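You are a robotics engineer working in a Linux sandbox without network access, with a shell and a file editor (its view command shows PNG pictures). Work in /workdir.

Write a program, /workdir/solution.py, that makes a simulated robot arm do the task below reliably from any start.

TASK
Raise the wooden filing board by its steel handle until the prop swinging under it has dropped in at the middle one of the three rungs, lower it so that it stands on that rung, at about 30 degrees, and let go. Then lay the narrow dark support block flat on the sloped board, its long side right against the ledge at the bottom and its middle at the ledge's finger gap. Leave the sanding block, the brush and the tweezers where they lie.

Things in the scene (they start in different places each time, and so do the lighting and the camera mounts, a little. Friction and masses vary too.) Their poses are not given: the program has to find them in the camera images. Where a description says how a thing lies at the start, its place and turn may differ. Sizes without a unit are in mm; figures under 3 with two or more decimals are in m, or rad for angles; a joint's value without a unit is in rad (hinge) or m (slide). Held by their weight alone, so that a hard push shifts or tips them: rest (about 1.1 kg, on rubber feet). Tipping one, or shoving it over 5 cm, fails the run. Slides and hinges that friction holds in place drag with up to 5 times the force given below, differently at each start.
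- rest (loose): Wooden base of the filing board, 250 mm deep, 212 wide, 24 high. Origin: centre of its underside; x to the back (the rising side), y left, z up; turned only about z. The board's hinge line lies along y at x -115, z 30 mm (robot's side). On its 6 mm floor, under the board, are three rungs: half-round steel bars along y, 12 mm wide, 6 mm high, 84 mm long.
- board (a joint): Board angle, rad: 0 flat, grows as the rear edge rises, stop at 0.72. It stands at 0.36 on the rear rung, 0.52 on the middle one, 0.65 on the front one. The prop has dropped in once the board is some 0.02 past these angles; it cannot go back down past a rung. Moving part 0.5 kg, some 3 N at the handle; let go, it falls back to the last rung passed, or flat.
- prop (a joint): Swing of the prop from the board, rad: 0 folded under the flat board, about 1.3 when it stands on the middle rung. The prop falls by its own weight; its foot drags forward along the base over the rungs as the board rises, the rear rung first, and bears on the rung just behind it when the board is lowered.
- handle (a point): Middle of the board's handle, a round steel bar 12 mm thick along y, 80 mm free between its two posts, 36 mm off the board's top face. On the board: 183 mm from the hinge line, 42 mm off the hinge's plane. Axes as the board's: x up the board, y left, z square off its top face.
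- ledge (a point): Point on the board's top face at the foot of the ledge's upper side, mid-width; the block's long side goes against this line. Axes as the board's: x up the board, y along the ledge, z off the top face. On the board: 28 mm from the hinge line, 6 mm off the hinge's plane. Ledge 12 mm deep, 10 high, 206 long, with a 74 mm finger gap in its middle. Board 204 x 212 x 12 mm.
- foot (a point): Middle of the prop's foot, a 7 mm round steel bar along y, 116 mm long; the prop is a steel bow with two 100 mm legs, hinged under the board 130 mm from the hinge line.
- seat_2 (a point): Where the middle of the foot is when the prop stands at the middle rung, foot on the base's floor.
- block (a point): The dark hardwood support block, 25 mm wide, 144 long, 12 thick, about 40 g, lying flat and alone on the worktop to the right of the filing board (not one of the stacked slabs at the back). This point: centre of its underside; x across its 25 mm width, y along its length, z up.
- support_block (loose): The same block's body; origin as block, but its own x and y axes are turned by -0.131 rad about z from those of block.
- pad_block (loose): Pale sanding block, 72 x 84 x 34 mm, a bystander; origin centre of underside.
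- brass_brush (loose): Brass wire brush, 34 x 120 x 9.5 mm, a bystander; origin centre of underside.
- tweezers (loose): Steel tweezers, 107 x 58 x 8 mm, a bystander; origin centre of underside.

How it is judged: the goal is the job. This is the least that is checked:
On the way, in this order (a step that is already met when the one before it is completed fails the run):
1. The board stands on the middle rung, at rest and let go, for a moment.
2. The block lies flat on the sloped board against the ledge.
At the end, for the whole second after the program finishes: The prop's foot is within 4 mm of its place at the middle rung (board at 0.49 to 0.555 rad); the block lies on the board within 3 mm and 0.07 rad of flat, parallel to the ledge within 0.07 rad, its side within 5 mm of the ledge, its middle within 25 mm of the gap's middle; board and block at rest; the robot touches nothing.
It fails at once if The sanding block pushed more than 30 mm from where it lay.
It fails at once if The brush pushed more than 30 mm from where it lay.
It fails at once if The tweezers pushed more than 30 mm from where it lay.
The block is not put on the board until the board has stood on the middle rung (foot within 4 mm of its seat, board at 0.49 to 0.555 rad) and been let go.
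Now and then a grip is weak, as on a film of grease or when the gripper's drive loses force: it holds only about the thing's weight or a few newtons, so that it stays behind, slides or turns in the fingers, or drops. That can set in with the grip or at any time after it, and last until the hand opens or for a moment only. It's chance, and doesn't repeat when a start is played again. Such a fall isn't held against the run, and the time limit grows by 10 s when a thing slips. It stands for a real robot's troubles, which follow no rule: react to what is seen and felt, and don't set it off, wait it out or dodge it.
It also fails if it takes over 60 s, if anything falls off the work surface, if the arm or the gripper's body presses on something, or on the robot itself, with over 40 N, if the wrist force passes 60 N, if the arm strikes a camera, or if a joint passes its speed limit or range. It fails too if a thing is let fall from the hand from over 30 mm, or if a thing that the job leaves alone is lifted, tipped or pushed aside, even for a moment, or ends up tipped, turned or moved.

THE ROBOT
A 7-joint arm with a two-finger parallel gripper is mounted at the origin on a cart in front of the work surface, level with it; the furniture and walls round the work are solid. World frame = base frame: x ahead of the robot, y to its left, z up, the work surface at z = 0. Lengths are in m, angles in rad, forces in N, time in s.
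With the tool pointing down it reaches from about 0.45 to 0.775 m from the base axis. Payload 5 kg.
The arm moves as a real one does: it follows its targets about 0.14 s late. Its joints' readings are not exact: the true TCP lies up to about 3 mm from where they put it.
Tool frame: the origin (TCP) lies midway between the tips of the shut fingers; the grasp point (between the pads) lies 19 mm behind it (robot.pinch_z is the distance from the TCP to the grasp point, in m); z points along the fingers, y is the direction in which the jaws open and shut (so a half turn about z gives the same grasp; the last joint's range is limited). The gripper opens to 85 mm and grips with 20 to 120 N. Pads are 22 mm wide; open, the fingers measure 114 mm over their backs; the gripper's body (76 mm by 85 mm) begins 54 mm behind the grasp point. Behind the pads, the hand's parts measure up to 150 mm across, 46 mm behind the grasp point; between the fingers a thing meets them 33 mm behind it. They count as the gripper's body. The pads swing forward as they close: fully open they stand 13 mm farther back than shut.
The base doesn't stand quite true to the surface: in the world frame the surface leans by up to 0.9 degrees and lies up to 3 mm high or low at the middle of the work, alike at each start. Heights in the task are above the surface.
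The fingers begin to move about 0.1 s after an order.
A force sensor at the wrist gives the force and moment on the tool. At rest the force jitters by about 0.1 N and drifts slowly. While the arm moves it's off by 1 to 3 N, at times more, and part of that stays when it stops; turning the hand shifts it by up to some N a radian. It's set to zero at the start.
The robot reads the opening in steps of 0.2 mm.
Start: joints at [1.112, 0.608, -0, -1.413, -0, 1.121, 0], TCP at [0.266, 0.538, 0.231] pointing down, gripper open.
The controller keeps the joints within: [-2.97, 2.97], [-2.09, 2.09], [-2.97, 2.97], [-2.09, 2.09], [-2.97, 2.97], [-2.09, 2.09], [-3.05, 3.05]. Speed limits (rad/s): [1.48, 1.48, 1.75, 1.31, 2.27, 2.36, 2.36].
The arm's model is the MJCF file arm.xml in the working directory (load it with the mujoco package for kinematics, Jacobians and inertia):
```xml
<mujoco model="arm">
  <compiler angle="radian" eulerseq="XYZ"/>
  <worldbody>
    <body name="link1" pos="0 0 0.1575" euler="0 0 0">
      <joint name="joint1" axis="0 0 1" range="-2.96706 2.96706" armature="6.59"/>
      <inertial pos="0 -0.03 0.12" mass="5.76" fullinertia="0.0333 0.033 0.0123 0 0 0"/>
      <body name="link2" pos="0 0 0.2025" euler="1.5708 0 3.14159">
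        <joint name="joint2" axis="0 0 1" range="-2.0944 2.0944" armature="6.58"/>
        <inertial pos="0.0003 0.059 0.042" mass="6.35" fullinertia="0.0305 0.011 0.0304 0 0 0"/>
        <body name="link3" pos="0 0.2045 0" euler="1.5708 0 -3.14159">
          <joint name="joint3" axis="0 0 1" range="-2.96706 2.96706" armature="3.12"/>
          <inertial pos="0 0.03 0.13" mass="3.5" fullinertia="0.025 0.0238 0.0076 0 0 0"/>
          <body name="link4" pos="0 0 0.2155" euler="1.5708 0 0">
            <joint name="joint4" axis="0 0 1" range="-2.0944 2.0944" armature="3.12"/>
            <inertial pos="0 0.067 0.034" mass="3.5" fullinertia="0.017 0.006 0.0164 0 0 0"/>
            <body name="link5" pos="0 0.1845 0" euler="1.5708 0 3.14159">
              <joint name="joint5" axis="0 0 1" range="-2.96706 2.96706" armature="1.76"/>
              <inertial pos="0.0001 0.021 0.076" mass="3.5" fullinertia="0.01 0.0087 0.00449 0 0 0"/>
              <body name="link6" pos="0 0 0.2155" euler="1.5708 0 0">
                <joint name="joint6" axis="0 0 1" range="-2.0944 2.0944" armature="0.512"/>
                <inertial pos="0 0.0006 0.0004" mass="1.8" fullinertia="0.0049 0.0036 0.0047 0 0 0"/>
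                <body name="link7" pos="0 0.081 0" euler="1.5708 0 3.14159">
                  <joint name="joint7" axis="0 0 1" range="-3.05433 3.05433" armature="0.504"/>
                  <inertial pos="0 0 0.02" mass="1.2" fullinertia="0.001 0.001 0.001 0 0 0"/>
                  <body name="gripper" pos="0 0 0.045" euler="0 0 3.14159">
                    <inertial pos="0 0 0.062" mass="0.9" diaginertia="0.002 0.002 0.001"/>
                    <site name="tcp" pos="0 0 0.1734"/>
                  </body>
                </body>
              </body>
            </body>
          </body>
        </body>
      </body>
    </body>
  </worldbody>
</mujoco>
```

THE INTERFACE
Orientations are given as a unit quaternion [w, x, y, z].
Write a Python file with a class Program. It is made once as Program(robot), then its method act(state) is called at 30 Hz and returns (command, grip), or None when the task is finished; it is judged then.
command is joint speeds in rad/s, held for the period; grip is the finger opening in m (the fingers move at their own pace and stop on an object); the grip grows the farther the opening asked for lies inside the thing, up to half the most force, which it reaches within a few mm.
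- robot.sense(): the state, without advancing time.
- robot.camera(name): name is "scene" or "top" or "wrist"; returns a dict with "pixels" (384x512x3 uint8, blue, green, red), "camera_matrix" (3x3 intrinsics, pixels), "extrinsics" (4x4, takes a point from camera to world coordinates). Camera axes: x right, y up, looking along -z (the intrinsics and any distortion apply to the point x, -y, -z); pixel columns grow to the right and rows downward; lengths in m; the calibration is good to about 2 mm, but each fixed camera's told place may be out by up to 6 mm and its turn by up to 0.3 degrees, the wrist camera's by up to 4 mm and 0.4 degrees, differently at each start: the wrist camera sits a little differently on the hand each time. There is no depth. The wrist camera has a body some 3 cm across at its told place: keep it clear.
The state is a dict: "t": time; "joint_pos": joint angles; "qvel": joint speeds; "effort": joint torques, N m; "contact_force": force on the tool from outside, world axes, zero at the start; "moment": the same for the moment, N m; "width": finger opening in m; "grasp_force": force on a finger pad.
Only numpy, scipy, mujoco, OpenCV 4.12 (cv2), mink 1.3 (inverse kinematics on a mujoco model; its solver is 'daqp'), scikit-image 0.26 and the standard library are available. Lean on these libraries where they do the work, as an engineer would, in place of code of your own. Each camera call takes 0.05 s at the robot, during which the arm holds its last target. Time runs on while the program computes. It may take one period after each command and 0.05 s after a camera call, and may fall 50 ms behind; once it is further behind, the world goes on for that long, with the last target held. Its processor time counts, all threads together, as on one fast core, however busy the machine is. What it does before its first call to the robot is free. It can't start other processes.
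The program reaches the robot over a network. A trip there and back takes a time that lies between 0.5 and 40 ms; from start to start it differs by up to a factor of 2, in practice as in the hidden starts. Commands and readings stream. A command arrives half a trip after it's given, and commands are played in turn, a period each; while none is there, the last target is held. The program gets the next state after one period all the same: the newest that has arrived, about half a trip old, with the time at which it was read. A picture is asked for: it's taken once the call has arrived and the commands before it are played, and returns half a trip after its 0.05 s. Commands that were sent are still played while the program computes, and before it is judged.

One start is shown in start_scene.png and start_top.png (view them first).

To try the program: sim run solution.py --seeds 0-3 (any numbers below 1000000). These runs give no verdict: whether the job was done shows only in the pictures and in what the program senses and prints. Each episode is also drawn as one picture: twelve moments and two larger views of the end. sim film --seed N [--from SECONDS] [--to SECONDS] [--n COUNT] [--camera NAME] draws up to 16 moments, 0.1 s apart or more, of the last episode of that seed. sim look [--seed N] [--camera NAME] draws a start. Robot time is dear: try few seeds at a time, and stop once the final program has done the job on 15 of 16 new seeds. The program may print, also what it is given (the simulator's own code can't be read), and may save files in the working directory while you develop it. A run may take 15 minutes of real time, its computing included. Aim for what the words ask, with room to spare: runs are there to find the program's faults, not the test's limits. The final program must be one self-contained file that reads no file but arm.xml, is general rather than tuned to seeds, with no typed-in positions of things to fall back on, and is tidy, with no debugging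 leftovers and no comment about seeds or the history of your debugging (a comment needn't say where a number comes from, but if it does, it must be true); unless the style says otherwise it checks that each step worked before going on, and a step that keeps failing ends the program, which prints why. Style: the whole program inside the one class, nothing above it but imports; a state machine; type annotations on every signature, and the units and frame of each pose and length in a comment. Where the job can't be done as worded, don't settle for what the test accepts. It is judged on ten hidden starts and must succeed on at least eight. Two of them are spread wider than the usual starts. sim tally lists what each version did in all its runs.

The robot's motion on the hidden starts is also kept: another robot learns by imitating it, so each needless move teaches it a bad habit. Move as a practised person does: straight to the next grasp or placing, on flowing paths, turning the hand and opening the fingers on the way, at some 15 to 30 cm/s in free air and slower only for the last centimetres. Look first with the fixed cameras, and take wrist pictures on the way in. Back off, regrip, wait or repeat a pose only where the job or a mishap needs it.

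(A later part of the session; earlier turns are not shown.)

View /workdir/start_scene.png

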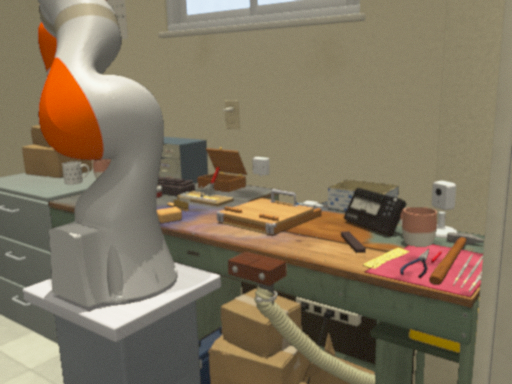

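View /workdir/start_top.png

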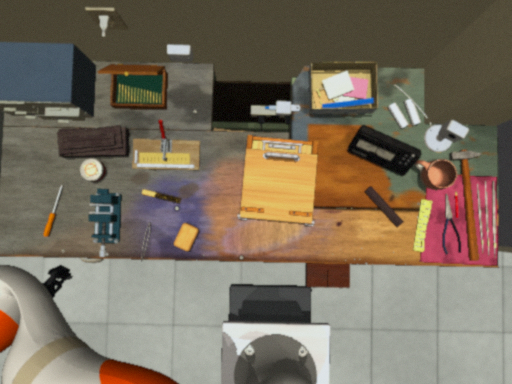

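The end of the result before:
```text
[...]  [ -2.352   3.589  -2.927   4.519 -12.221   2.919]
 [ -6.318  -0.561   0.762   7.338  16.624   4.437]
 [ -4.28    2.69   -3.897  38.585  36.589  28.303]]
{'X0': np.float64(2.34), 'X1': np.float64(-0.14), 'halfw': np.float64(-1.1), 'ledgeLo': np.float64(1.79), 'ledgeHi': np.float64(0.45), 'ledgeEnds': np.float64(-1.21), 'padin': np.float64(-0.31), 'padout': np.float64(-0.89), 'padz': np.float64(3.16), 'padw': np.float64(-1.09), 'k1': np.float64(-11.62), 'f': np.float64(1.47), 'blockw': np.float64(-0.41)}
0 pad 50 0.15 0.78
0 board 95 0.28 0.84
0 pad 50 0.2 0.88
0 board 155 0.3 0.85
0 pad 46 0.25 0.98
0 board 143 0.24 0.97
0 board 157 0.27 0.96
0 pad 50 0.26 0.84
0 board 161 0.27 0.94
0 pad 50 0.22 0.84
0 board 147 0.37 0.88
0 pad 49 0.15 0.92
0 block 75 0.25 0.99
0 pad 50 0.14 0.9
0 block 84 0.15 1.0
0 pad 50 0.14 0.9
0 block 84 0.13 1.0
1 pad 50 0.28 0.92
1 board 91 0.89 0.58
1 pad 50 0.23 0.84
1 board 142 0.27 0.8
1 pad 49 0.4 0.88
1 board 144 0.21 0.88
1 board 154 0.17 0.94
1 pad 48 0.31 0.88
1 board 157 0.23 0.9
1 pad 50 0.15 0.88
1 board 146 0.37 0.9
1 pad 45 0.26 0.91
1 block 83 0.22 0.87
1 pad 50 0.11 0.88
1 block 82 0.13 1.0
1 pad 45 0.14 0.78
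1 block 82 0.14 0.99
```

```bash
cd /workdir; cat > c.py <<'E'
import pickle,cv2,numpy as np
log,pics=pickle.load(open(f'd2/0.pkl','rb'))
g=lambda im:(255*(im/255.)**.5).astype('u1')
cv2.imwrite('pics/z.png',np.vstack([cv2.resize(g(pics[i]['pixels'][235:384,140:500]),None,fx=5,fy=5,interpolation=cv2.INTER_CUBIC) for i in (4,11)]))
E
python3 c.py
```

View /workdir/pics/z.png

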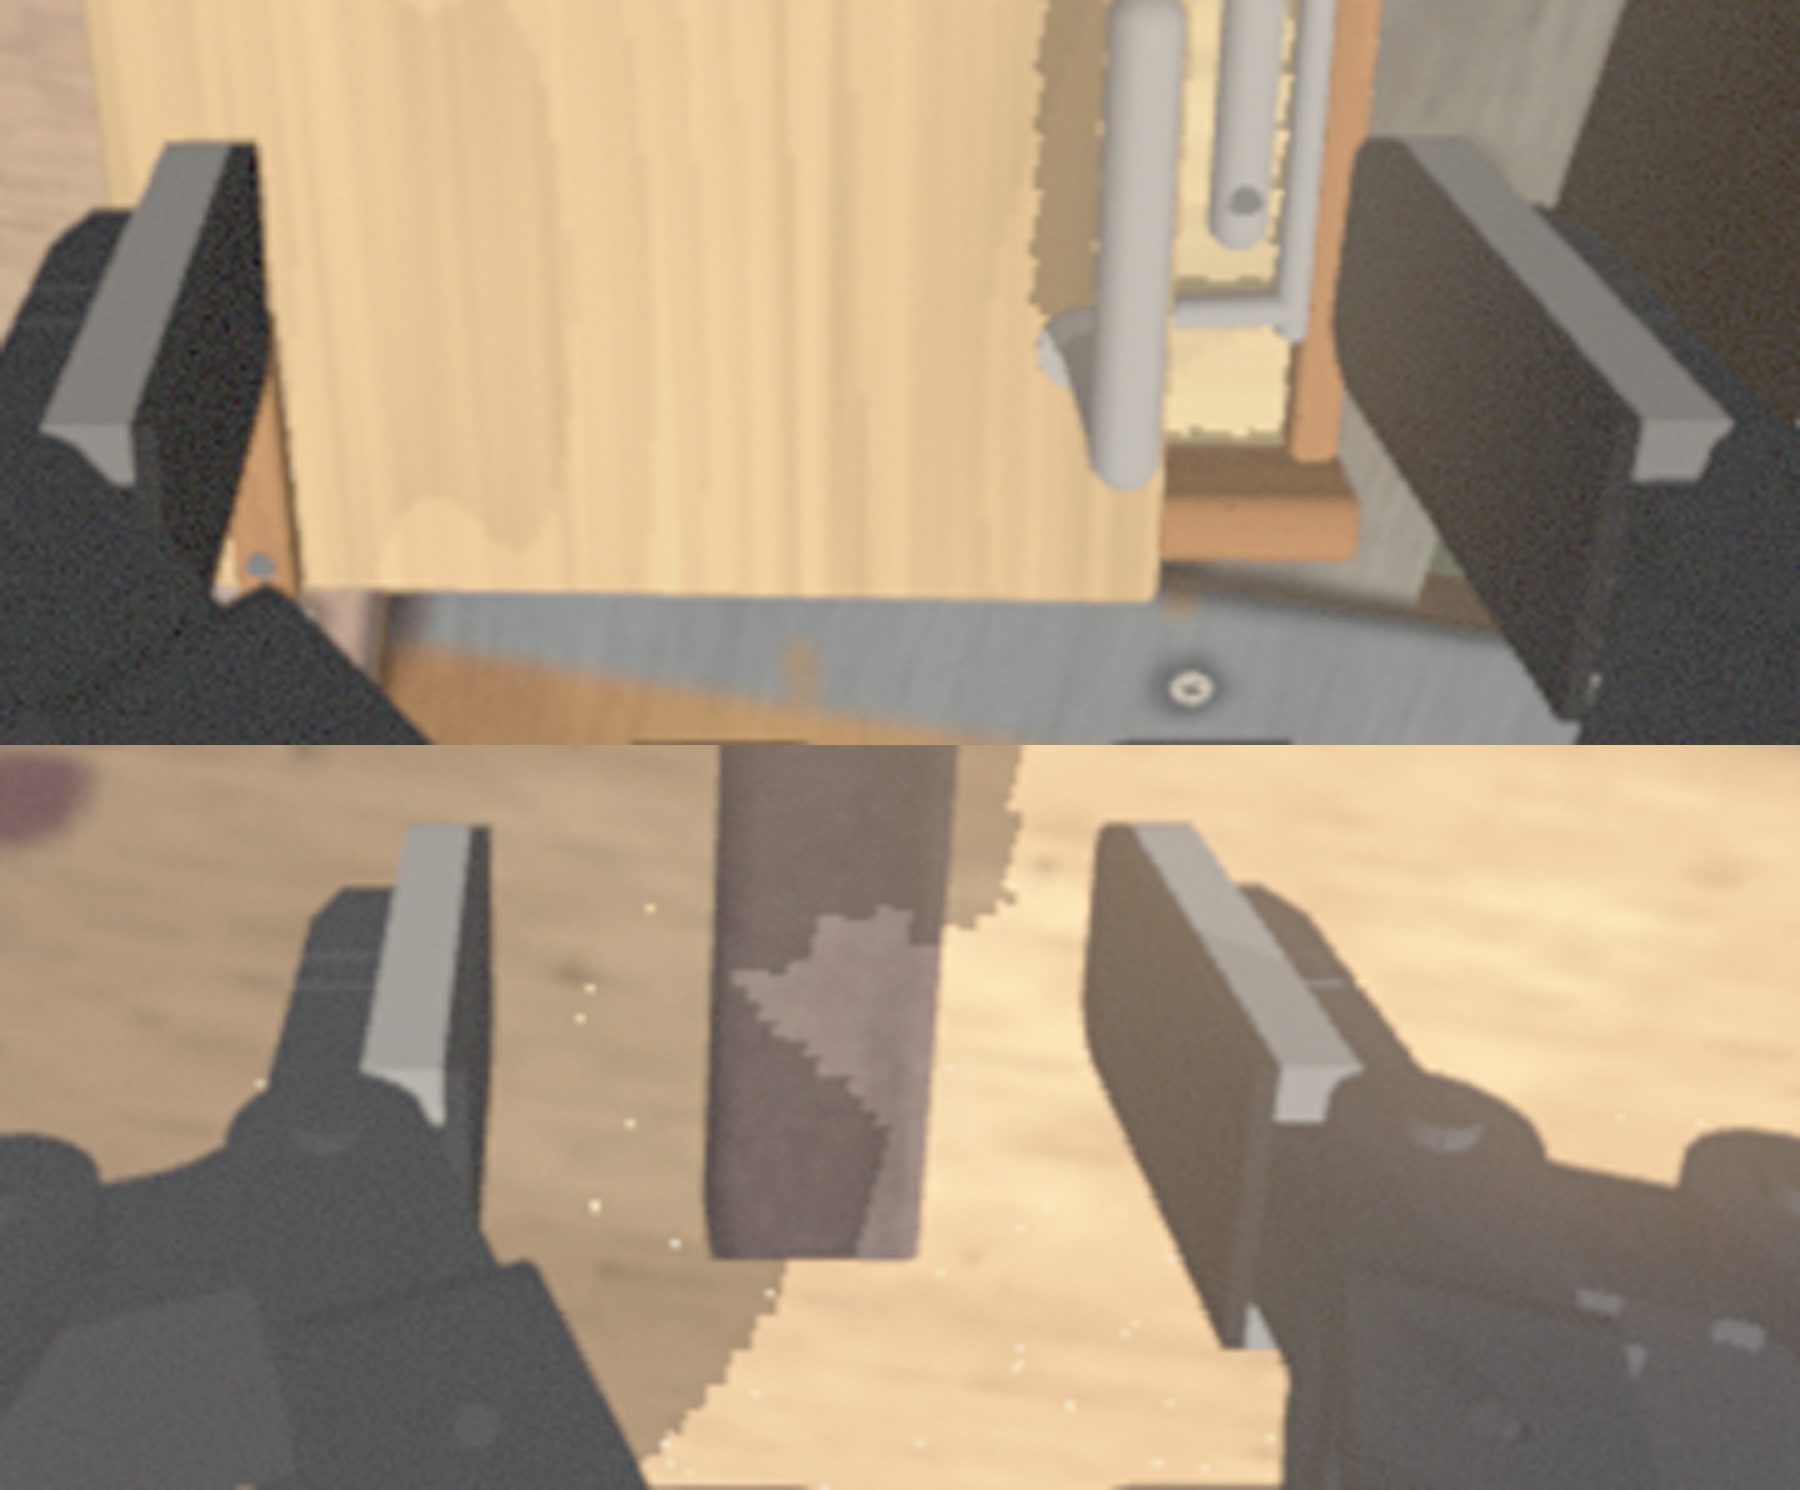

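```bash
cd /workdir; cat > solution.py <<'E'
"""Stand the filing board on its middle rung, then lay the support block against its ledge."""
import itertools
from collections import Counter
from typing import Any, Callable, Generator, Iterator, Optional, Sequence

import cv2
import mink
import mujoco
import numpy as np
from scipy.interpolate import BPoly
from scipy.ndimage import gaussian_filter1d
from scipy.optimize import least_squares
from scipy.spatial.transform import Rotation


class Program:
    """A state machine: each state is a generator that yields commands and returns the next state.

    Lengths are in m, angles in rad, forces in N and times in s. A pose is a 4x4 matrix that
    takes points from the named frame to the world (base) frame, unless its comment says otherwise.
    Frames:
      hand   origin at the TCP; x along the jaws, y to the camera's side, z back towards the wrist
      board  origin in the middle of the hinge line; x up the board, y left, z off its top face
      hinge  the board frame as it is when the board lies flat
      block  origin in the middle of its underside; x across, y along, z up
    """

    Array = np.ndarray
    Shot = dict[str, Any]                   # a picture with its calibration
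    Command = tuple[np.ndarray, float]      # joint speeds (rad/s), finger opening (m)
    Motion = Iterator[Command]
    State = Generator[Command, None, str]

    # The robot.
    DT = 1 / 30
    JOINT_SPEED = 0.85 * np.array([1.48, 1.48, 1.75, 1.31, 2.27, 2.36, 2.36])  # rad/s
    TOOL = np.array([[0, 1, 0, 0], [1, 0, 0, 0], [0, 0, -1, 0], [0, 0, 0, 1.0]])  # in the hand frame
    SHOULDER = np.array([0, 0, 0.36])       # m, world
    WRIST = np.array([0, 0, 0.2994])        # m, hand frame
    SPAN = (0.424, 0.79)                    # m, usable distance from the shoulder to the wrist
    PAD_HALF, PAD_THICK, PAD_ROUND = 0.011, 0.0075, 0.004  # m: half width, thickness, tip radius

    # The things.
    RUNGS = (0.0, 0.36, 0.52, 0.65)         # rad, board lying flat and standing on each rung
    MIDDLE = RUNGS[2]
    LIFTED = 0.595                          # rad, between dropping in at the middle and front rungs
    HINGE_HEIGHT = 0.030                    # m above the work surface
    HANDLE = np.array([0.183, 0, 0.042])    # m, board frame
    BAR = 0.012                             # m, thickness of the handle
    FACE, LEDGE = 0.006, 0.028              # m, board frame: z of the top face, x of the ledge's foot
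    BLOCK = np.array([0.025, 0.144, 0.012])  # m, size along the block frame's axes

    # The way of working.
    SPEED, ACCEL, CREEP = 0.28, 0.5, 0.016  # m/s in free air, m/s^2, m/s when feeling for contact
    OPEN, LET_GO = 0.056, 0.040             # m, finger opening before a grasp and off the block
    TIP_CLEAR = 0.003                       # m, finger tips above the block's underside
    LEDGE_CLEAR = 0.003                     # m up the board from the ledge, where the block is set
    TOUCH, BUMP = 4.5, 15.0                 # N, an expected and an unexpected contact
    TRIES = 5

    def __init__(self, robot: Any) -> None:
        self.robot = robot
        model = mujoco.MjModel.from_xml_path("arm.xml")
        model.jnt_range[:] += (0.015, -0.015)
        self.target = mink.Configuration(model)     # the joint targets sent so far
        self.measured = mink.Configuration(model)
        self.limits = [mink.ConfigurationLimit(model)]
        self.tcp_task = mink.FrameTask("tcp", "site", position_cost=1.0, orientation_cost=0.3)
        self.elbow_task = mink.PostureTask(model, cost=[0, 0, 0.02, 0, 0, 0, 0])
        self.elbow_task.set_target(np.zeros(model.nq))

        self.sensed: dict[str, Any] = {}
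        self.force = np.zeros(3)            # N, world axes, smoothed
        self.hand = np.eye(4)               # hand pose last ordered
        self.drift = np.zeros(3)            # m, world, the hand's last ordered step
        self.pace = 1.0                     # share of that step the joint speed limits allowed
        self.goal = np.eye(4)               # hand pose that the present travel ends at
        self.opening = self.OPEN            # m, finger opening ordered
        self.mount = np.eye(4)              # told pose of the wrist camera in the hand frame
        self.mount_errors: list[np.ndarray] = []    # m, hand frame, told minus true camera place
        self.hinge = np.eye(4)              # pose of the hinge frame
        self.angle = 0.0                    # rad, the board's angle
        self.block = np.eye(4)              # pose of the block where it last lay
        self.held = np.eye(4)               # pose of the gripped block in the hand frame
        self.tries: Counter[str] = Counter()
        self.trouble = ""                   # what last went wrong
        self.machine = self._run()

    def act(self, state: dict[str, Any]) -> Optional[Command]:
        """Advance the state machine by one period."""
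        self.sensed = state
        self.force += 0.6 * (np.asarray(state["contact_force"]) - self.force)
        return next(self.machine, None)

    # ------------------------------------------------------------------ states

    def _run(self) -> Motion:
        """Go from state to state until the job is done or one step has failed too often."""
        states = {
            "survey": self._survey, "take_handle": self._take_handle, "raise_board": self._raise_board,
            "check_board": self._check_board, "take_block": self._take_block,
            "carry_block": self._carry_block, "lay_block": self._lay_block,
            "check_block": self._check_block, "find_block": self._find_block,
        }
        name = "survey"
        while name in states:
            self.tries[name] += 1
            if self.tries[name] > self.TRIES:
                self.trouble = f"step {name} keeps failing ({self.trouble})"
                break
            name = yield from states[name]()
        if name == "done":
            print("Done: the board stands on the middle rung and the block lies against the ledge.")
        else:
            print(f"Giving up: {self.trouble}.")
        yield from self._wait(0.2)

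    def _failed(self, trouble: str, then: str) -> str:
        """Note what went wrong and name the state that deals with it."""
        self.trouble = trouble
        print(f"{self.sensed['t']:.1f} s: {trouble}")
        return then

    def _survey(self) -> State:
        """Find the board and the block with the top camera."""
        self.target.update(np.array(self.sensed["joint_pos"]))
        self.hand = self._true_hand()
        self.mount = np.linalg.solve(self.hand, self.robot.camera("wrist")["extrinsics"])
        top = self.robot.camera("top")
        on_table = (0.01, 0.01, 0.0005, 0.002, 0.002, 0.05)
        self.hinge, board_seen = self._fit(top, self._search_board(top), self._board_outline, on_table, 0.008)
        right = self._pose((self.hinge[0, 3] + 0.05, self.hinge[1, 3] - 0.33, 0))
        guess = self._search_block(top, right, 0.25)
        self.block, block_seen = self._fit(top, guess, self._block_outline, on_table, 0.008)
        if min(board_seen, block_seen) < 0.6:
            yield from self._wait(0.1)
            return self._failed("the top camera does not show both board and block", "survey")
        return "take_handle"

    def _take_handle(self) -> State:
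        """Reach for the handle, correcting from wrist pictures on the way, and grip it."""
        self.opening = self.OPEN
        grasp = self._handle_grasp()        # hand pose in the board frame
        self.goal = self._board() @ grasp
        distance = self._distance(self.goal)
        looks = [0.17, 0.075]               # m from the goal
        seen = self.tries["check_board"] > 0
        up = self.goal[:3, 2] * min(1.0, distance / 0.3)
        for command in self._travel([], [0.17 * up, 0.10 * up]):
            yield command
            if looks and self._distance(self.goal) < looks[0]:
                looks.pop(0)
                seen |= self._see_board(self._wrist_shot(), self.angle)
                self.goal = self._board() @ grasp
            if self._bumped() or not (looks or seen):
                yield from self._back_off(0.06)
                return self._failed("the handle is not where it was expected", "check_board")
        yield from self._close()
        if not self._grips(self.BAR):
            self._failed("the fingers missed the handle", "check_board")
            yield from self._open(self.OPEN)
            return "check_board"
        return "raise_board"

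    def _raise_board(self) -> State:
        """Swing the board up past the middle rung, lower it until the prop bears, and let go."""
        grasp = np.linalg.solve(self._board(), self.hand)   # hand pose in the board frame
        unloaded = self.force.copy()

        def swing(angle: float) -> Program.Command:
            """Follow the board's arc, yielding to any pull along the board."""
            self.angle = angle
            grasp[0, 3] += self._give(self.force - unloaded) @ self._board()[:3, 0]
            return self._step(self._board() @ grasp)

        radius = float(np.linalg.norm(self.HANDLE))     # m, from the hinge line
        rise = self._ease(self.angle, self.LIFTED, 0.5 + 1.5 * (self.LIFTED - self.angle))
        sink = self._ease(self.LIFTED, self.MIDDLE + 0.02, 0.4)
        feel = np.arange(sink[-1], self.RUNGS[1] - 0.03, -self.CREEP / radius * self.DT)
        for i, angle in enumerate(np.concatenate([rise, sink, feel])):
            yield swing(angle)
            if not self._grips(self.BAR):
                self._failed("the handle slipped out of the fingers", "check_board")
                break
            if i >= len(rise) and (self.force - unloaded) @ self._board()[:3, 2] > self.TOUCH:
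                break
        self.hand = self._true_hand()
        yield from self._open(self.OPEN)
        return "check_board"

    def _check_board(self) -> State:
        """See which rung the board stands on; the hand is already on its way to the block."""
        self.opening = self.OPEN
        grasp = self._block_grasp()
        if grasp is None:
            return self._failed("the block is out of reach", "give_up")
        self.goal = self.block @ grasp
        start, up = self.hand.copy(), self.goal[:3, 2]
        self.onward = self._travel([0.08 * start[:3, 2], (0, 0, 0.16)], [0.20 * up, 0.12 * up])
        for command in self.onward:
            yield command
            if self._distance(start) > 0.055:
                break
        shot = self._wrist_shot()
        for angle in (self.MIDDLE, self.RUNGS[1], self.RUNGS[0], self.RUNGS[3]):
            if self._see_board(shot, angle):
                break
        else:
            yield from self._brake()
            return self._failed("the wrist camera does not show the board", "check_board")
        if self.angle == self.MIDDLE:
            return "take_block"
        yield from self._brake()
        if self.angle > self.MIDDLE:
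            return self._failed("the board stands on the front rung and cannot go back", "give_up")
        return self._failed(f"the board stands at only {self.angle:.2f} rad", "take_handle")

    def _take_block(self) -> State:
        """Go on to the block, correcting from wrist pictures on the way, and grip it."""
        grasp = np.linalg.solve(self.block, self.goal)      # hand pose in the block frame
        looks = [0.15, 0.07]                                # m from the goal
        seen = False
        for command in self.onward:
            yield command
            if looks and self._distance(self.goal) < looks[0]:
                looks.pop(0)
                seen |= self._see_block(self._wrist_shot(), self.block)
                self.goal = self.block @ grasp
            if self._bumped() or not (looks or seen):
                yield from self._back_off(0.03)
                return self._failed("the block is not where it was expected", "find_block")
        yield from self._close()
        if not self._grips(self.BLOCK[0]):
            return self._failed("the fingers missed the block", "find_block")
        self.held = np.linalg.solve(self.hand, self.block)
        self.held[0, 3] = 0.0
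        return "carry_block"

    def _carry_block(self) -> State:
        """Carry the block to just over its place, checking on the way how it sits in the fingers."""
        hover = self._pose((0, 0, 0.005))
        placing = self._placing()
        if placing is None:
            return self._failed("the ledge is out of reach", "give_up")
        self.goal = hover @ placing
        lift = min(0.13, 0.05 + 0.5 * self._distance(self.goal))    # m
        looked = False
        for command in self._travel([(0, 0, lift)], [(0, 0, 0.8 * lift), (0, 0, 0.05)], self.CREEP):
            yield command
            if not self._grips(self.BLOCK[0]):
                yield from self._brake()
                return self._failed("the block slipped out of the fingers", "find_block")
            if self._bumped():
                yield from self._back_off(0.03)
                return self._failed("the block met something on the way", "carry_block")
            if not looked and self._distance(self.goal) < 0.06:
                looked = True
                self._see_held_block(self._wrist_shot())
                placing = self._placing()
                if placing is not None:
                    self.goal = hover @ placing
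        return "lay_block"

    def _lay_block(self) -> State:
        """Set the block on the slope, let it settle flat as the fingers open, and press it home."""
        slope, normal = self._board()[:3, 0], self._board()[:3, 2]
        yield from self._feel(-normal, 0.009)
        uphill = self.hand[:3, 0] * np.sign(self.hand[:3, 0] @ slope)   # world, along the jaws
        shift = 0.001 * normal - (self.LET_GO - self.BLOCK[0]) / 2 * uphill     # m, world
        start = self.hand.copy()
        for share in self._ease(0.0, 1.0, 0.45):    # the upper finger stays where it is
            self.opening = self.BLOCK[0] + share * (self.LET_GO - self.BLOCK[0])
            yield self._step(self._pose(share * shift) @ start)
        yield from self._feel(-slope, self.LEDGE_CLEAR + 0.004)
        self.block = self._board() @ self._pose((self.LEDGE + self.BLOCK[0] / 2, 0, self.FACE))
        return "check_block"

    def _check_block(self) -> State:
        """Lift the hand clear and see whether the board still stands and the block lies right."""
        self.goal = self._pose((0, 0, 0.09)) @ self.hand
        for command in self._travel([], []):
            yield command
            if self._distance(self.goal) < 0.07:
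                self.opening = self.OPEN
        yield from self._wait(0.1)
        shot = self._wrist_shot()
        if not self._see_board(shot, self.MIDDLE):
            return self._failed("the board is not seen on the middle rung", "check_block")
        if self._see_block(shot, self.block) and self._block_is_home():
            return "done"
        return self._failed("the block does not lie against the ledge", "find_block")

    def _find_block(self) -> State:
        """Look for a stray block, from ever farther away, and set out for it."""
        yield from self._open(self.OPEN)
        x, y, z = self.hand[:3, 3]                      # m, world
        below = self._pose((x, y, 0))
        views = [("wrist", (x, y, max(z, self.block[2, 3] + 0.08))), ("wrist", (x, y, 0.24)),
                 ("top", (self.hinge[0, 3] - 0.1, self.hinge[1, 3] + 0.35, 0.27))]
        for camera, place in views:
            self.goal = self._pose(place, (0, 0, self._vector(self.hand)[3]))
            if not self._reaches(self.goal):
                self.goal[0, 3] += 0.04
            yield from self._travel([], [])
            yield from self._wait(0.1)
            shot = self._wrist_shot() if camera == "wrist" else self.robot.camera(camera)
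            if self._see_stray_block(shot, below):
                break
        else:
            return self._failed("the block is nowhere to be seen", "give_up")
        if camera == "wrist" and self._block_is_home():
            return "check_block"
        grasp = self._block_grasp()
        if grasp is None:
            return self._failed("the block lies where the hand cannot grip it", "give_up")
        self.goal = self.block @ grasp
        up = min(0.2, 0.7 * self._distance(self.goal)) * np.array([0, 0, 1.0])
        self.onward = self._travel([], [up, 0.6 * up])
        return "take_block"

    # ------------------------------------------------------------------ where the hand goes

    def _board(self, angle: Optional[float] = None) -> Array:
        """Pose of the board at its present angle, or at the given one."""
        return self.hinge @ self._pose(turn=(0, -(self.angle if angle is None else angle), 0))

    def _block_is_home(self) -> bool:
        """Whether the block lies flat against the ledge at the gap, with some margin."""
        block = np.linalg.solve(self._board(), self.block)      # board frame
        x, y, z = block[:3, 3] - (self.LEDGE + self.BLOCK[0] / 2, 0, self.FACE)
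        skew, tilt = abs(block[0, 1]), abs(block[2, 1])
        return abs(x) < 0.0035 and abs(y) < 0.02 and abs(z) < 0.005 and max(skew, tilt) < 0.05

    def _reaches(self, hand: Array) -> bool:
        """Whether the elbow and the last joint allow this hand pose."""
        wrist = self._apply(hand, self.WRIST)
        twist = self._vector(hand)[3] + np.pi / 2 - np.arctan2(wrist[1], wrist[0])
        return self.SPAN[0] < np.linalg.norm(wrist - self.SHOULDER) < self.SPAN[1] and abs(twist) < 2.75

    def _handle_grasp(self) -> Array:
        """Hand pose in the board frame, leaning so that the whole swing is within reach."""
        for lean in (0.25, 0.15, 0.35, 0.05, 0.45):
            grasp = self._pose(self.HANDLE, (0, lean, 0)) @ self._pose((0, 0, -self.robot.pinch_z))
            if all(self._reaches(self._board(angle) @ grasp) for angle in (0.0, self.LIFTED)):
                break
        return grasp

    def _block_grasp(self) -> Optional[Array]:
        """Hand pose in the block frame: as upright and central as the reach and the board allow."""
        x = self.OPEN / 2 + np.array([0, self.PAD_THICK + 0.003])
        parts = np.array([      # m, hand frame: corners of the pads, fingers, knuckles, body, camera
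            (i * px, j * py, pz) for i in (-1, 1) for j in (-1, 0, 1) for px, py, pz in
            [(x[0], 0.011, 0.003), (x[1], 0.011, 0.003), (x[1] + 0.008, 0.014, 0.02), (0.072, 0.02, 0.06),
             (0.045, 0.04, 0.07)]] + [self.mount[:3, 3] - (0, 0, 0.025)])
        solids = np.array([     # m, board frame: corners of the board with its base, ledges, handle
            [(-0.03, -0.112, -0.2), (0.24, 0.112, self.FACE)], [(0.014, 0.034, 0), (0.03, 0.106, 0.017)],
            [(0.014, -0.106, 0), (0.03, -0.034, 0.017)], [(0.165, -0.065, 0), (0.2, 0.065, 0.055)]])
        to_board = np.linalg.solve(self._board(self.MIDDLE), self.block)
        offers = itertools.product(np.linspace(-0.9, 0.9, 19), np.linspace(-0.06, 0.06, 13))
        for lean, along in sorted(offers, key=lambda o: abs(o[0]) + 20 * abs(o[1])):
            height = self.TIP_CLEAR + 0.8 * self.PAD_HALF * abs(np.sin(lean))
            grasps = [self._pose((0, along, height), (lean, 0, 0)) @ self._pose(turn=(0, 0, flip))
                      for flip in (0, np.pi)]
            for grasp in sorted(grasps, key=lambda g: self._turn_to(self.block @ g)):
                points = self._apply(to_board @ grasp, parts)[:, None]
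                inside = ((points > solids[:, 0]) & (points < solids[:, 1])).all(axis=2)
                if self._reaches(self.block @ grasp) and not inside.any():
                    return grasp
        return None

    def _placing(self) -> Optional[Array]:
        """Hand pose at which the held block meets the board just above the ledge.

        So near the base the elbow seldom lets the hand stand square to the slope. The block is
        then set on its upper edge, as flat as the reach allows, and settles as the fingers open.
        """
        half = self.BLOCK[0] / 2
        tips = np.array([(i * (half + self.PAD_THICK), j * self.PAD_HALF, 0) for i in (-1, 1) for j in (-1, 1)])
        edge = self._board() @ self._pose((self.LEDGE + self.LEDGE_CLEAR + 2 * half, 0, self.FACE))
        options = []
        for flip in (0, np.pi):
            flat = self._pose((-half, 0, 0), (0, 0, flip)) @ np.linalg.inv(self.held)   # hand, from that edge
            flat[1, 3] = np.clip(flat[1, 3], -0.015, 0.015)     # keeps the fingers in the gap
            for tilt in np.arange(0, 0.7, 0.02):
                hand = self._pose(turn=(0, tilt, 0)) @ flat
                hand[2, 3] -= min(0.0, self._apply(hand, tips)[:, 2].min())
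                if self._reaches(edge @ hand):
                    options.append((tilt + 0.2 * self._turn_to(edge @ hand), edge @ hand))
                    break
        return min(options, key=lambda o: o[0])[1] if options else None

    # ------------------------------------------------------------------ moving and feeling

    def _step(self, hand: Array) -> Command:
        """The command that takes the targets to this hand pose within one period."""
        before = self.target.q
        self.tcp_task.set_target(mink.SE3.from_matrix(hand @ self.TOOL))
        for _ in range(2):
            velocity = mink.solve_ik(self.target, [self.tcp_task, self.elbow_task], self.DT, "daqp",
                                     damping=1e-5, limits=self.limits)
            self.target.integrate_inplace(velocity, self.DT)
        speeds = (self.target.q - before) / self.DT
        self.pace = 1 / max(1.0, np.max(np.abs(speeds) / self.JOINT_SPEED))
        self.target.update(before + self.pace * speeds * self.DT)
        self.drift, self.hand = hand[:3, 3] - self.hand[:3, 3], hand
        return self.pace * speeds, self.opening

    def _travel(self, leave: Sequence[Any], arrive: Sequence[Any], end_speed: float = 0.0) -> Motion:
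        """Move along one Bezier curve to self.goal, which may be corrected on the way.

        The inner control points are offsets (m, world) from the start and from the goal.
        """
        start, planned = self._vector(self.hand), self._vector(self.goal)
        controls = [start, *(start + np.r_[p, 0, 0, 0] for p in leave),
                    *(planned + np.r_[p, 0, 0, 0] for p in arrive), planned]
        curve = BPoly(np.array(controls)[:, None], [0, 1])
        u = np.linspace(0, 1, 400)
        steps = np.linalg.norm(np.diff(curve(u), axis=0) * (1, 1, 1, 0.18, 0.18, 0.18), axis=1) + 1e-9
        along = np.cumsum(steps) - steps / 2        # m; a radian counts as 0.18 m
        speed = np.minimum(np.sqrt(2 * self.ACCEL * along), self.SPEED)
        speed = np.minimum(speed, np.sqrt(end_speed ** 2 + 1.4 * self.ACCEL * (steps.sum() - along)))
        times = np.r_[0, np.cumsum(steps / speed)]
        t, correction = 0.0, np.zeros(6)
        while t < times[-1]:
            t += self.DT * self.pace
            share = max(0.15, self.DT / max(times[-1] - t, self.DT))
            correction += share * (self._vector(self.goal) - planned - correction)
            yield self._step(self._from_vector(curve(np.interp(t, times, u)) + correction))

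    def _feel(self, direction: Array, limit: float) -> Motion:
        """Creep along a world direction until something resists, by at most limit (m)."""
        free = self.force.copy()
        moves = int(limit / (self.CREEP * self.DT))
        for i in range(moves + 4):      # the last periods let the arm catch up
            yield self._step(self._pose(direction * self.CREEP * self.DT * (i < moves)) @ self.hand)
            if (free - self.force) @ direction > self.TOUCH:
                lead = (self.hand - self._true_hand())[:3, 3] @ direction
                yield self._step(self._pose(-lead * direction) @ self.hand)
                return

    def _close(self) -> Motion:
        """Shut the fingers until they stop, yielding to whatever pushes on them."""
        yield from self._wait(0.05)
        self.opening = 0.0
        free, widths = self.force.copy(), [self.sensed["width"]]
        while len(widths) < 45 and (len(widths) < 10 or widths[-4] - widths[-1] > 0.0005):
            yield self._step(self._pose(self._give(self.force - free)) @ self.hand)
            widths.append(self.sensed["width"])

    def _open(self, opening: float) -> Motion:
        """Start opening the fingers to this width (m) and wait until they are nearly there."""
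        self.opening = opening
        for _ in range(30):
            if self.sensed["width"] > opening - 0.025:
                return
            yield self._step(self.hand)

    def _wait(self, duration: float) -> Motion:
        for _ in range(round(duration / self.DT)):
            yield self._step(self.hand)

    def _brake(self) -> Motion:
        """Come smoothly to rest from a travel that is cut short."""
        drift = self.drift.copy()
        for share in (0.8, 0.6, 0.4, 0.2):
            yield self._step(self._pose(share * drift) @ self.hand)

    def _back_off(self, distance: float) -> Motion:
        """Drop the targets' lead over the arm and rise by this distance (m)."""
        self.hand = self._true_hand()
        self.goal = self._pose((0, 0, distance)) @ self.hand
        yield from self._travel([], [])

    def _give(self, force: Array) -> Array:
        """How far (m, world) to yield in one period to a force (N, world) beyond the sensor's error."""
        return 3e-4 * self.DT * (force - np.clip(force, -3.0, 3.0))

    def _grips(self, width: float) -> bool:
        return abs(self.sensed["width"] - width) < 0.005

    def _bumped(self) -> bool:
        return bool(np.linalg.norm(self.force) > self.BUMP)

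    def _true_hand(self) -> Array:
        """Pose of the hand according to the joints' readings."""
        self.measured.update(np.array(self.sensed["joint_pos"]))
        return self.measured.get_transform_frame_to_world("tcp", "site").as_matrix() @ self.TOOL

    def _distance(self, pose: Array) -> float:
        return float(np.linalg.norm((self._true_hand() - pose)[:3, 3]))

    def _turn_to(self, hand: Array) -> float:
        return float(abs(self._vector(hand)[3] - self._vector(self.hand)[3]))

    # ------------------------------------------------------------------ seeing

    def _wrist_shot(self) -> Shot:
        """A wrist picture, its camera place corrected by where the finger pads appear in it."""
        shot = dict(self.robot.camera("wrist"))
        width = self.sensed["width"]
        hand = shot["extrinsics"] @ np.linalg.inv(self.mount)
        if abs(width - self.OPEN) < 0.001 and self.opening == self.OPEN and len(self.mount_errors) < 5:
            pads, seen = self._fit(shot, hand, lambda eye: self._pad_outline(eye, width),
                                   (0.003, 0.003, 0.003, 1e-4, 1e-4, 1e-4), 0.006)
            if seen > 0.7:
                self.mount_errors.append(np.linalg.solve(hand, pads)[:3, 3])
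        error = np.median(self.mount_errors, axis=0) if self.mount_errors else np.zeros(3)
        shot["extrinsics"] = hand @ self._pose(-error) @ self.mount
        shot["hand"] = hand
        shot["hidden"] = np.zeros(shot["pixels"].shape[:2], np.uint8)
        back = self._pad_setback(width)
        for side, (x0, x1, y, z0, z1) in itertools.product((-1, 1), [    # m, hand frame: pad, finger, links
                (-0.001, 0.009, 0.012, -0.001, 0.04), (0, 0.017, 0.015, 0.012, 0.045),
                (-0.008, 0.03, 0.02, 0.04, 0.06)]):
            corners = itertools.product(side * (width / 2 + np.array([x0, x1])), (-y, y), (back + z0, back + z1))
            pixels = self._project(self._projection(shot) @ hand, np.array(list(corners)))
            cv2.fillConvexPoly(shot["hidden"], cv2.convexHull(pixels.astype(np.int32)), 1)
        return shot

    def _see_board(self, shot: Shot, angle: float) -> bool:
        """Update the board if the picture shows it at this angle."""
        yaw = np.arctan2(self.hinge[1, 0], self.hinge[0, 0])
        guess = self._pose(self.hinge[:3, 3], (0, 0, yaw)) @ self._pose(turn=(0, -angle, 0))
        board, seen = self._fit(shot, guess, self._board_outline, (0.01, 0.01, 0.01, 0.01, 0.02, 0.03), 0.02)
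        change = np.linalg.solve(guess, board)
        if seen < 0.6 or abs(change[2, 0]) > 0.05:
            return False
        self.hinge, self.angle = board @ self._pose(turn=(0, angle, 0)), angle
        return True

    def _see_block(self, shot: Shot, guess: Array, tilt: float = 0.01) -> bool:
        """Update the block if the picture shows it near this pose, tilted by about this much."""
        block, seen = self._fit(shot, guess, self._block_outline, (0.01, 0.01, 0.006, tilt, 0.01, 0.06), 0.02)
        if seen < 0.7:
            return False
        self.block = block
        return True

    def _see_held_block(self, shot: Shot) -> None:
        """Update how the block sits in the fingers, where it can slide and turn between the pads."""
        block, seen = self._fit(shot, shot["hand"] @ self.held, self._block_outline,
                                (0.001, 0.005, 0.002, 0.1, 0.005, 0.01), 0.012)
        if seen > 0.7:
            self.held = np.linalg.solve(shot["hand"], block)

    def _see_stray_block(self, shot: Shot, below: Array) -> bool:
        """Update the block if it lies where it was, on the table around this pose, or on the board."""
        if self._see_block(shot, self.block):
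            return True
        face = self._board() @ self._pose((0.09, 0, self.FACE))
        for plane, reach in ((below, 0.2), (face, 0.12)):
            if self._see_block(shot, self._search_block(shot, plane, reach), 0.1):
                return True
        return False

    def _search_board(self, shot: Shot) -> Array:
        """Rough pose of the flat board: a bright face with two red-brown ledges and a grey handle."""
        def score(box: Callable[..., np.ndarray]) -> np.ndarray:    # m, from the middle of the face
            face = [box(x, x + 0.064, y, y + 0.096) for x in (-0.064, 0) for y in (-0.096, 0)]
            wood = np.mean(face, axis=0)
            total = np.min([part[..., 1] + part[..., 2] for part in face], axis=0)
            for y in (-0.1, 0.04):
                ledge = box(-0.084, -0.076, y, y + 0.06) - wood
                total += 4 * np.minimum(ledge[..., 0], 0.2) + np.minimum(-ledge[..., 2], 0.4)
            total -= 3 * np.abs(box(-0.084, -0.076, -0.032, 0.032) - wood)[..., 0]
            return total + np.minimum((wood - box(0.08, 0.088, -0.04, 0.04))[..., :2].sum(axis=-1), 0.5)

        workspace = self._pose((0.6, 0, self.HINGE_HEIGHT + 0.01))
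        face = self._search(shot, self._colours(shot["pixels"]), workspace, 0.25, np.arange(-0.7, 0.71, 0.07), score)
        return face @ self._pose((-0.102, 0, -0.01))

    def _search_block(self, shot: Shot, plane: Array, reach: float) -> Array:
        """Rough pose of the block on a plane: an even dark bar, lighter all round."""
        def score(box: Callable[..., np.ndarray]) -> np.ndarray:    # m, block frame
            thirds = ((-0.068, -0.024), (-0.024, 0.02), (0.02, 0.068))
            inside = np.array([box(-0.008, 0.008, *y) for y in thirds])
            around = [box(x, x + 0.008, *y) for x in (-0.028, 0.02) for y in thirds]
            around += [box(-0.012, 0.012, y, y + 0.008) for y in (-0.088, 0.08)]
            contrast = np.minimum(np.array(around) - inside.max(axis=0), 0.7)
            return contrast.mean(axis=0) + 0.3 * contrast.min(axis=0) - np.ptp(inside, axis=0)

        light = self._colours(shot["pixels"]) @ np.float32([0.3, 0.8, 0.6])
        if "hidden" in shot:
            light[shot["hidden"] > 0] = np.median(light) - 0.3
        top = self._pose((0, 0, self.BLOCK[2]))
        return self._search(shot, light, plane @ top, reach, np.arange(0, np.pi, 0.09), score) @ np.linalg.inv(top)

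    def _search(self, shot: Shot, image: Array, plane: Array, reach: float, yaws: Array,
                score: Callable[..., Array]) -> Array:
        """Best-scoring pose in a plane, within reach (m) of its origin; a score is made of box means."""
        cell, margin = 0.004, 28            # m; cells round the searched square
        cells = int(reach / cell)
        size, count = 2 * (cells + margin), 2 * cells + 1
        corner = -(size - 1) / 2 * cell
        grid = np.array([[0, cell, corner], [cell, 0, corner], [0, 0, 0], [0, 0, 1]])
        best, found = -np.inf, plane
        for yaw in yaws:
            frame = plane @ self._pose(turn=(0, 0, yaw))
            flat = cv2.warpPerspective(image, self._projection(shot) @ frame @ grid, (size, size),
                                       flags=cv2.INTER_LINEAR | cv2.WARP_INVERSE_MAP, borderMode=cv2.BORDER_REPLICATE)
            sums = cv2.integral(flat, sdepth=cv2.CV_32F)

            def box(*bounds: float) -> np.ndarray:
                x0, x1, y0, y1 = (margin + round(b / cell) for b in bounds)
                rows = sums[x1:x1 + count] - sums[x0:x0 + count]
                return (rows[:, y1:y1 + count] - rows[:, y0:y0 + count]) / ((x1 - x0) * (y1 - y0))

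            scores = score(box)
            i, j = np.unravel_index(scores.argmax(), scores.shape)
            if scores[i, j] > best:
                best, found = scores[i, j], frame @ self._pose(((i - cells) * cell, (j - cells) * cell, 0))
        return found

    def _fit(self, shot: Shot, guess: Array, outline: Callable[[Array], Array], spread: Sequence[float],
             reach: float) -> tuple[Array, float]:
        """Fit a thing's outline to the picture's edges; gives its pose and the share of it matched.

        spread is how far the guess is trusted along and about its own axes (m, rad); reach (m) is
        how far from it edges are sought.
        """
        projection, change = self._projection(shot), np.zeros(6)
        pose = guess
        for stage, tolerance in enumerate((2.0, 1.0, 0.7)):     # pixels
            eye = np.linalg.solve(pose, shot["extrinsics"][:, 3])[:3]
            marks = outline(eye)
            sweep = reach * shot["camera_matrix"][0, 0] / np.linalg.norm(eye - marks[:, :3].mean(axis=0))
            points, edges, normals, visible = self._edges(shot, projection @ pose, marks,
                                                          0 if stage else int(sweep) + 2, 2 * tolerance + 0.5)
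            if len(points) < 12:
                return guess, 0.0

            def misses(z: np.ndarray) -> np.ndarray:
                moved = guess @ self._pose(*np.split(z * spread, 2))
                return ((self._project(projection @ moved, points) - edges) * normals).sum(axis=1)

            def cost(z: np.ndarray) -> np.ndarray:
                miss = misses(z) / tolerance
                return np.r_[np.sign(miss) * tolerance * np.sqrt(np.log1p(miss ** 2)), z]

            change = least_squares(cost, change, method="lm", max_nfev=50, xtol=1e-3, ftol=1e-3).x
            pose = guess @ self._pose(*np.split(change * spread, 2))
        return pose, np.count_nonzero(np.abs(misses(change)) < 1.2) / max(visible, 0.4 * len(marks))

    def _edges(self, shot: Shot, projection: Array, marks: Array, sweep: int,
               slack: float) -> tuple[Array, Array, Array, int]:
        """Seek a colour edge across each outline mark, after shifting all by up to sweep pixels.

        Gives the matched points (m, the thing's frame), their edges and normals (pixels), and how
        many marks were in view.
        """
        pixels = self._project(projection, marks[:, :3])
        height, width = shot["pixels"].shape[:2]
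        visible = ((pixels > 4) & (pixels < (width - 5, height - 5))).all(axis=1)
        if "hidden" in shot:
            visible[visible] = shot["hidden"][tuple(pixels[visible, ::-1].astype(int).T)] == 0
        marks, pixels = marks[visible], pixels[visible]
        if not len(marks):
            return marks, pixels, pixels, 0
        along = self._project(projection, marks[:, :3] + 1e-3 * marks[:, 3:6]) - pixels
        along /= np.linalg.norm(along, axis=1, keepdims=True) + 1e-9
        outward = self._project(projection, marks[:, :3] + 1e-3 * marks[:, 6:9]) - pixels
        normals = along[:, ::-1] * (1, -1)
        normals *= np.sign((normals * outward).sum(axis=1, keepdims=True))

        offsets, rows = np.arange(-sweep - 6, sweep + 7), np.arange(len(marks))
        lines = pixels[:, None] + offsets[:, None] * normals[:, None]
        profiles = np.mean([cv2.remap(shot["pixels"], np.float32(lines + side * along[:, None]), None,
                                      cv2.INTER_LINEAR, borderMode=cv2.BORDER_REPLICATE)
                            for side in (-1.5, 0, 1.5)], axis=0)
        steps = -gaussian_filter1d((self._colours(profiles) * marks[:, None, 9:]).sum(axis=2), 1.0, order=1)
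        expected = np.zeros(len(marks))
        if sweep:
            shifts = np.array(list(itertools.product(np.linspace(-sweep, sweep, 27), repeat=2)))
            shifts = shifts[np.linalg.norm(shifts, axis=1) <= sweep] @ normals.T
            votes = gaussian_filter1d(np.clip(steps, 0, 0.06), 1.5)
            expected = shifts[votes[rows, np.rint(shifts).astype(int) - offsets[0]].sum(axis=1).argmax()]
        peak = (steps * np.exp(-0.5 * ((offsets - expected[:, None]) / slack) ** 2))[:, 2:-2].argmax(axis=1) + 2
        peak += np.argmax([steps[rows, peak + i] for i in (-1, 0, 1)], axis=0) - 1
        left, top, right = (steps[rows, peak + i] for i in (-1, 0, 1))
        offset = offsets[peak] + np.clip(0.5 * (left - right) / np.minimum(left - 2 * top + right, -1e-6), -1, 1)
        found = top > 0.018
        return marks[found, :3], (pixels + offset[:, None] * normals)[found], normals[found], len(marks)

    # An outline is seen from an eye (m, the thing's frame) and has one mark per row: a point (m),
    # the edge's direction, the outward direction, and the colour step from outside to inside.

    def _board_outline(self, eye: Array) -> Array:
        ledges = [self._box_outline((0.016, y, self.FACE - 0.002), (self.LEDGE, y + 0.066, 0.016), 0.002,
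                                    eye, (1, 0.3, 0), 0.004) for y in (-0.103, 0.037)]
        plate = self._box_outline((-0.003, -0.106, -self.FACE), (0.201, 0.106, self.FACE), 0.002,
                                  eye, (-1, 1, 0.15), 0.012)
        half = np.array([self.BAR / 2, 0.04, self.BAR / 2])
        bar = self._box_outline(self.HANDLE - half, self.HANDLE + half, self.BAR / 2, eye, (-0.5, -0.5, 0), 0.004)
        return np.vstack([*ledges, plate, bar])

    def _block_outline(self, eye: Array) -> Array:
        return self._box_outline(self.BLOCK * (-0.5, -0.5, 0), self.BLOCK * (0.5, 0.5, 1), 0.0008,
                                 eye, (0, -1, -0.15), 0.004)

    def _pad_outline(self, eye: Array, width: float) -> Array:
        """The pads' tips in the hand frame at this opening (m), where they show against the scene."""
        tip, dark = self._pad_setback(width), (-0.3, -0.3, -0.25)
        corner = np.array([0, self.PAD_HALF - self.PAD_ROUND, tip + self.PAD_ROUND])
        rim = np.cross((1, 0, 0), corner - eye)
        rim /= np.linalg.norm(rim)
        marks = []
        for side in (-1, 1):
            inner, outer, inward = side * width / 2, side * (width / 2 + self.PAD_THICK), (-side, 0, 0)
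            marks += [(x, *(corner + self.PAD_ROUND * rim)[1:], 1, 0, 0, *rim, *dark)
                      for x in np.linspace(inner, outer, 10)[2:-2]]
            marks += [(inner, y, tip, 0, 1, 0, *inward, *dark) for y in np.linspace(-0.006, 0.006, 8)]
            marks += [(inner, -self.PAD_HALF, tip + z, 0, 0, 1, *inward, *dark) for z in np.linspace(0.006, 0.024, 8)]
            marks += [(outer, self.PAD_HALF, tip + z, 0, 0, 1, side, 0, 0, *dark) for z in np.linspace(0.006, 0.011, 4)]
        return np.array(marks)

    @staticmethod
    def _box_outline(low: Sequence[float], high: Sequence[float], radius: float, eye: Array,
                     colour: Sequence[float], spacing: float) -> Array:
        """Silhouette of a box with rounded edges, given by two corners (m), marked every spacing (m)."""
        core = np.array([np.add(low, radius), np.subtract(high, radius)])
        facing = np.array([eye < core[0], eye > core[1]])
        marks = []
        for k, a, b in itertools.product(range(3), (0, 1), (0, 1)):
            i, j = (k + 1) % 3, (k + 2) % 3
            count = int((core[1, k] - core[0, k]) / spacing)
            if facing[a, i] == facing[b, j] or count < 2:
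                continue
            rows = np.zeros((count, 12))
            rows[:, i], rows[:, j], rows[:, 3 + k], rows[:, 9:] = core[a, i], core[b, j], 1, colour
            rows[:, k] = np.linspace(core[0, k], core[1, k], count + 2)[1:-1]
            view = eye - rows[0, :3]
            outward = np.array([2 * a - 1, 2 * b - 1]) * np.abs(view[[j, i]]) / np.hypot(view[i], view[j])
            rows[:, [i, j]] += radius * outward
            rows[:, [6 + i, 6 + j]] = outward
            marks.append(rows)
        return np.vstack(marks)

    @staticmethod
    def _pad_setback(width: float) -> float:
        """How far (m) the pads' tips stand behind the TCP at this opening (m), as their links swing."""
        return float(0.0572 - np.sqrt(0.0575 ** 2 - (width / 2 - 0.0055) ** 2))

    @staticmethod
    def _colours(pixels: Array) -> Array:
        """Log red/green and log green/blue, which shadows leave alone, and log green."""
        blue, green, red = np.moveaxis(np.log(pixels.astype(np.float32) + 5), -1, 0)
        return np.stack([red - green, green - blue, green], axis=-1)

    # ------------------------------------------------------------------ geometry

    @staticmethod
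    def _projection(shot: Shot) -> Array:
        """3x4 matrix from world points (m) to homogeneous pixels."""
        return shot["camera_matrix"] @ np.diag([1.0, -1, -1]) @ np.linalg.inv(shot["extrinsics"])[:3]

    @staticmethod
    def _project(projection: Array, points: Array) -> Array:
        rays = points @ projection[:, :3].T + projection[:, 3]
        return rays[:, :2] / np.maximum(rays[:, 2:], 1e-3)

    @staticmethod
    def _apply(pose: Array, points: Array) -> Array:
        return points @ pose[:3, :3].T + pose[:3, 3]

    @staticmethod
    def _pose(place: Sequence[float] = (0, 0, 0), turn: Sequence[float] = (0, 0, 0)) -> Array:
        """Pose from a place (m) and a rotation vector (rad)."""
        pose = np.eye(4)
        pose[:3, :3], pose[:3, 3] = cv2.Rodrigues(np.array(turn, float))[0], place
        return pose

    @staticmethod
    def _vector(hand: Array) -> Array:
        """A hand pose as x, y, z (m, world), yaw, pitch, roll (rad); the yaw is in the last joint's range."""
        yaw, pitch, roll = Rotation.from_matrix(hand[:3, :3]).as_euler("ZYX")
        middle = np.arctan2(hand[1, 3], hand[0, 3]) - np.pi / 2
        return np.r_[hand[:3, 3], middle + (yaw - middle + np.pi) % (2 * np.pi) - np.pi, pitch, roll]

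    def _from_vector(self, vector: Array) -> Array:
        return self._pose(vector[:3], Rotation.from_euler("ZYX", vector[3:]).as_rotvec())

    def _ease(self, start: float, end: float, duration: float) -> Array:
        """One value per period, from rest at start to rest at end."""
        u = np.linspace(0, 1, round(duration / self.DT) + 1)[1:]
        return start + (end - start) * u * u * (3 - 2 * u)
E
cat > off.py <<'E'
import pickle,numpy as np,time,cv2
from solution import Program
from scipy.spatial.transform import Rotation
np.set_printoptions(precision=3,suppress=True,linewidth=170)
def show(T): return np.round(np.r_[T[:3,3]*1000,Rotation.from_matrix(T[:3,:3]).as_euler('ZYX')],3)
class R:
    pinch_z=.0187
    def __init__(s,d): s.d=d
    def camera(s,n): return s.d[n]
if __name__=='__main__':
  es=[]
  for k in range(16):
    d=pickle.load(open(f'data/p{k}.pkl','rb'));p=Program(R(d));p.sensed=d['state'];t=time.process_time()
    try: next(p._survey());print('FAIL')
    except StopIteration: pass
    t=time.process_time()-t
    F,q=p._fit(d['wrist'],p.hand,lambda e:p._pad_outline(e,.085),(.003,)*3+(1e-4,)*3,.006);e=np.linalg.solve(p.hand,F)[:3,3]*1000;es.append(e)
    g=p._block_grasp();p.hand=p.block@g;p.angle=.52;p.held=np.linalg.inv(g)
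    print(k,show(p.hinge)[[0,1,3]],show(p.block)[[0,1,3]],round(t,2),e,round(q,2),show(g)[[1,5]],show(p._placing())[3:5])
  print(np.mean(es,0),np.std(es,0))
  for k in range(2):
    log,pics=pickle.load(open(f'd2/{k}.pkl','rb'));p=Program(R({'top':pics[0],'wrist':pics[2]}));p.sensed=pics[2]['after']
    next(p._survey(),None)
    for i,c in enumerate(pics[3:]):
        p.robot.d['wrist']=c;p.sensed=c['after'];p.OPEN=p.opening=c['after']['width'];p.mount_errors=[];t=time.process_time();s=p._wrist_shot()
        ok=p._see_board(s,0) if i<6 else p._see_block(s,p.block)
        print(i,ok,show(p.hinge if i<6 else p.block),np.array(p.mount_errors)*1000,round(time.process_time()-t,3))
E
python3 off.py
```

```text
0 [431.768  99.974  -0.197] [ 448.26  -113.876    0.269] 0.14 [ 0.101 -1.745  1.884] 0.65 [0. 0.] [-0.197 -0.18 ]
1 [432.908  66.496   0.179] [ 478.815 -260.725    1.735] 0.14 [-3.907 -1.939  1.37 ] 0.71 [0. 0.] [-2.962  0.14 ]
2 [448.478 116.97   -0.165] [ 451.686 -203.234    0.371] 0.14 [-0.649 -2.864  0.734] 0.73 [0. 0.] [-0.165 -0.24 ]
3 [454.849 -28.268   0.036] [ 402.189 -218.981    0.016] 0.13 [-1.015 -0.003  2.53 ] 0.67 [0. 0.] [ 0.036 -0.2  ]
4 [431.563  62.515  -0.169] [ 449.239 -170.61     2.119] 0.13 [-1.054  0.553 -2.335] 0.79 [0. 0.] [-0.169 -0.14 ]
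5 [457.846  21.937  -0.084] [ 404.301 -296.569    0.861] 0.13 [-0.197  2.369 -0.63 ] 0.88 [0. 0.] [3.058 0.22 ]
6 [419.607  34.886  -0.047] [ 403.586 -277.464    0.29 ] 0.14 [ 0.078 -0.082  3.803] 0.75 [0. 0.] [-0.047 -0.08 ]
7 [437.153  95.816  -0.106] [ 509.747 -318.705    1.904] 0.15 [-2.22  -0.055  2.125] 0.85 [0. 0.] [-0.106 -0.18 ]
8 [477.522  33.329   0.112] [ 505.264 -295.6      0.556] 0.13 [-2.591 -0.767  2.174] 0.79 [0. 0.] [ 0.112 -0.28 ]
9 [483.271  29.139   0.103] [ 466.086 -159.948    1.71 ] 0.11 [ 0.6   -0.458  1.665] 0.69 [0. 0.] [ 0.103 -0.3  ]
10 [444.242  68.892  -0.141] [ 527.056 -236.496    2.609] 0.11 [-3.687 -2.626 -0.787] 0.62 [0. 0.] [-0.141 -0.2  ]
11 [431.132 119.985  -0.189] [ 428.607 -225.219    2.023] 0.12 [-0.063 -2.979  0.066] 0.73 [0. 0.] [-0.189 -0.18 ]
12 [437.598 118.318  -0.136] [ 467.82  -203.166    2.427] 0.12 [-1.421  1.26   3.305] 0.81 [0. 0.] [-0.136 -0.2  ]
13 [460.713  83.767  -0.095] [ 463.921 -215.102   -0.042] 0.11 [ 0.945 -0.318  2.589] 0.69 [0. 0.] [-0.095 -0.26 ]
14 [426.158  73.117   0.147] [ 517.196 -147.435    2.073] 0.14 [-0.242 -1.959  1.147] 0.63 [0. 0.] [ 0.147 -0.12 ]
15 [431.471 122.686  -0.183] [ 485.729 -186.402    1.014] 0.13 [-4.703  0.416  3.114] 0.85 [0. 0.] [2.958 0.2  ]
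[-1.252 -0.7    1.422] [1.649 1.487 1.612]
0 True [433.27   58.382  34.057   0.175   0.015  -0.004] [[-3.947 -2.43   0.346]] 0.03
1 True [433.356  59.295  33.334   0.167   0.028   0.008] [[-3.852 -1.991  1.067]] 0.03
2 True [433.895  59.143  32.715   0.175   0.028   0.001] [[-3.833 -2.07   1.042]] 0.029
3 True [433.98   59.102  32.044   0.175   0.025   0.001] [[-3.834 -1.914  1.543]] 0.029
4 True [434.434  59.609  32.249   0.175   0.023   0.003] [[-3.846 -1.872  1.584]] 0.031
5 True [434.471  59.099  32.685   0.174   0.03    0.007] [[-3.868 -1.876  1.58 ]] 0.028
6 True [ 475.391 -266.777   -3.645    1.738    0.       0.005] [] 0.026
7 True [ 479.513 -268.402   -4.521    1.732    0.005    0.006] [[-3.737 -1.939  1.227]] 0.027
8 True [ 480.013 -268.677   -4.313    1.732    0.01     0.009] [[-3.729 -1.837  1.357]] 0.025
0 True [423.852 101.261  30.421  -0.201   0.021  -0.002] [] 0.029
1 True [423.403  98.19   33.815  -0.203   0.029   0.012] [[ 0.193 -2.676  1.488]] 0.03
2 True [423.931  99.443  34.104  -0.199   0.03    0.001] [[ 0.253 -2.918  1.138]] 0.029
3 True [424.013  99.025  33.584  -0.198   0.033  -0.001] [[ 0.161 -2.461  1.905]] 0.03
4 True [424.772  99.538  34.138  -0.198   0.032  -0.002] [[ 0.162 -2.641  1.69 ]] 0.03
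5 False [424.772  99.538  34.138  -0.198   0.032  -0.002] [[ 0.211 -2.438  1.703]] 0.03
6 True [ 442.393 -114.763   -4.661    0.281    0.001   -0.001] [[ 0.354 -2.464  1.399]] 0.026
7 True [ 442.962 -113.879   -3.612    0.282    0.002    0.002] [[ 0.272 -2.444  1.565]] 0.024
8 True [ 444.406 -115.858   -1.23     0.281    0.003    0.005] [] 0.029
```

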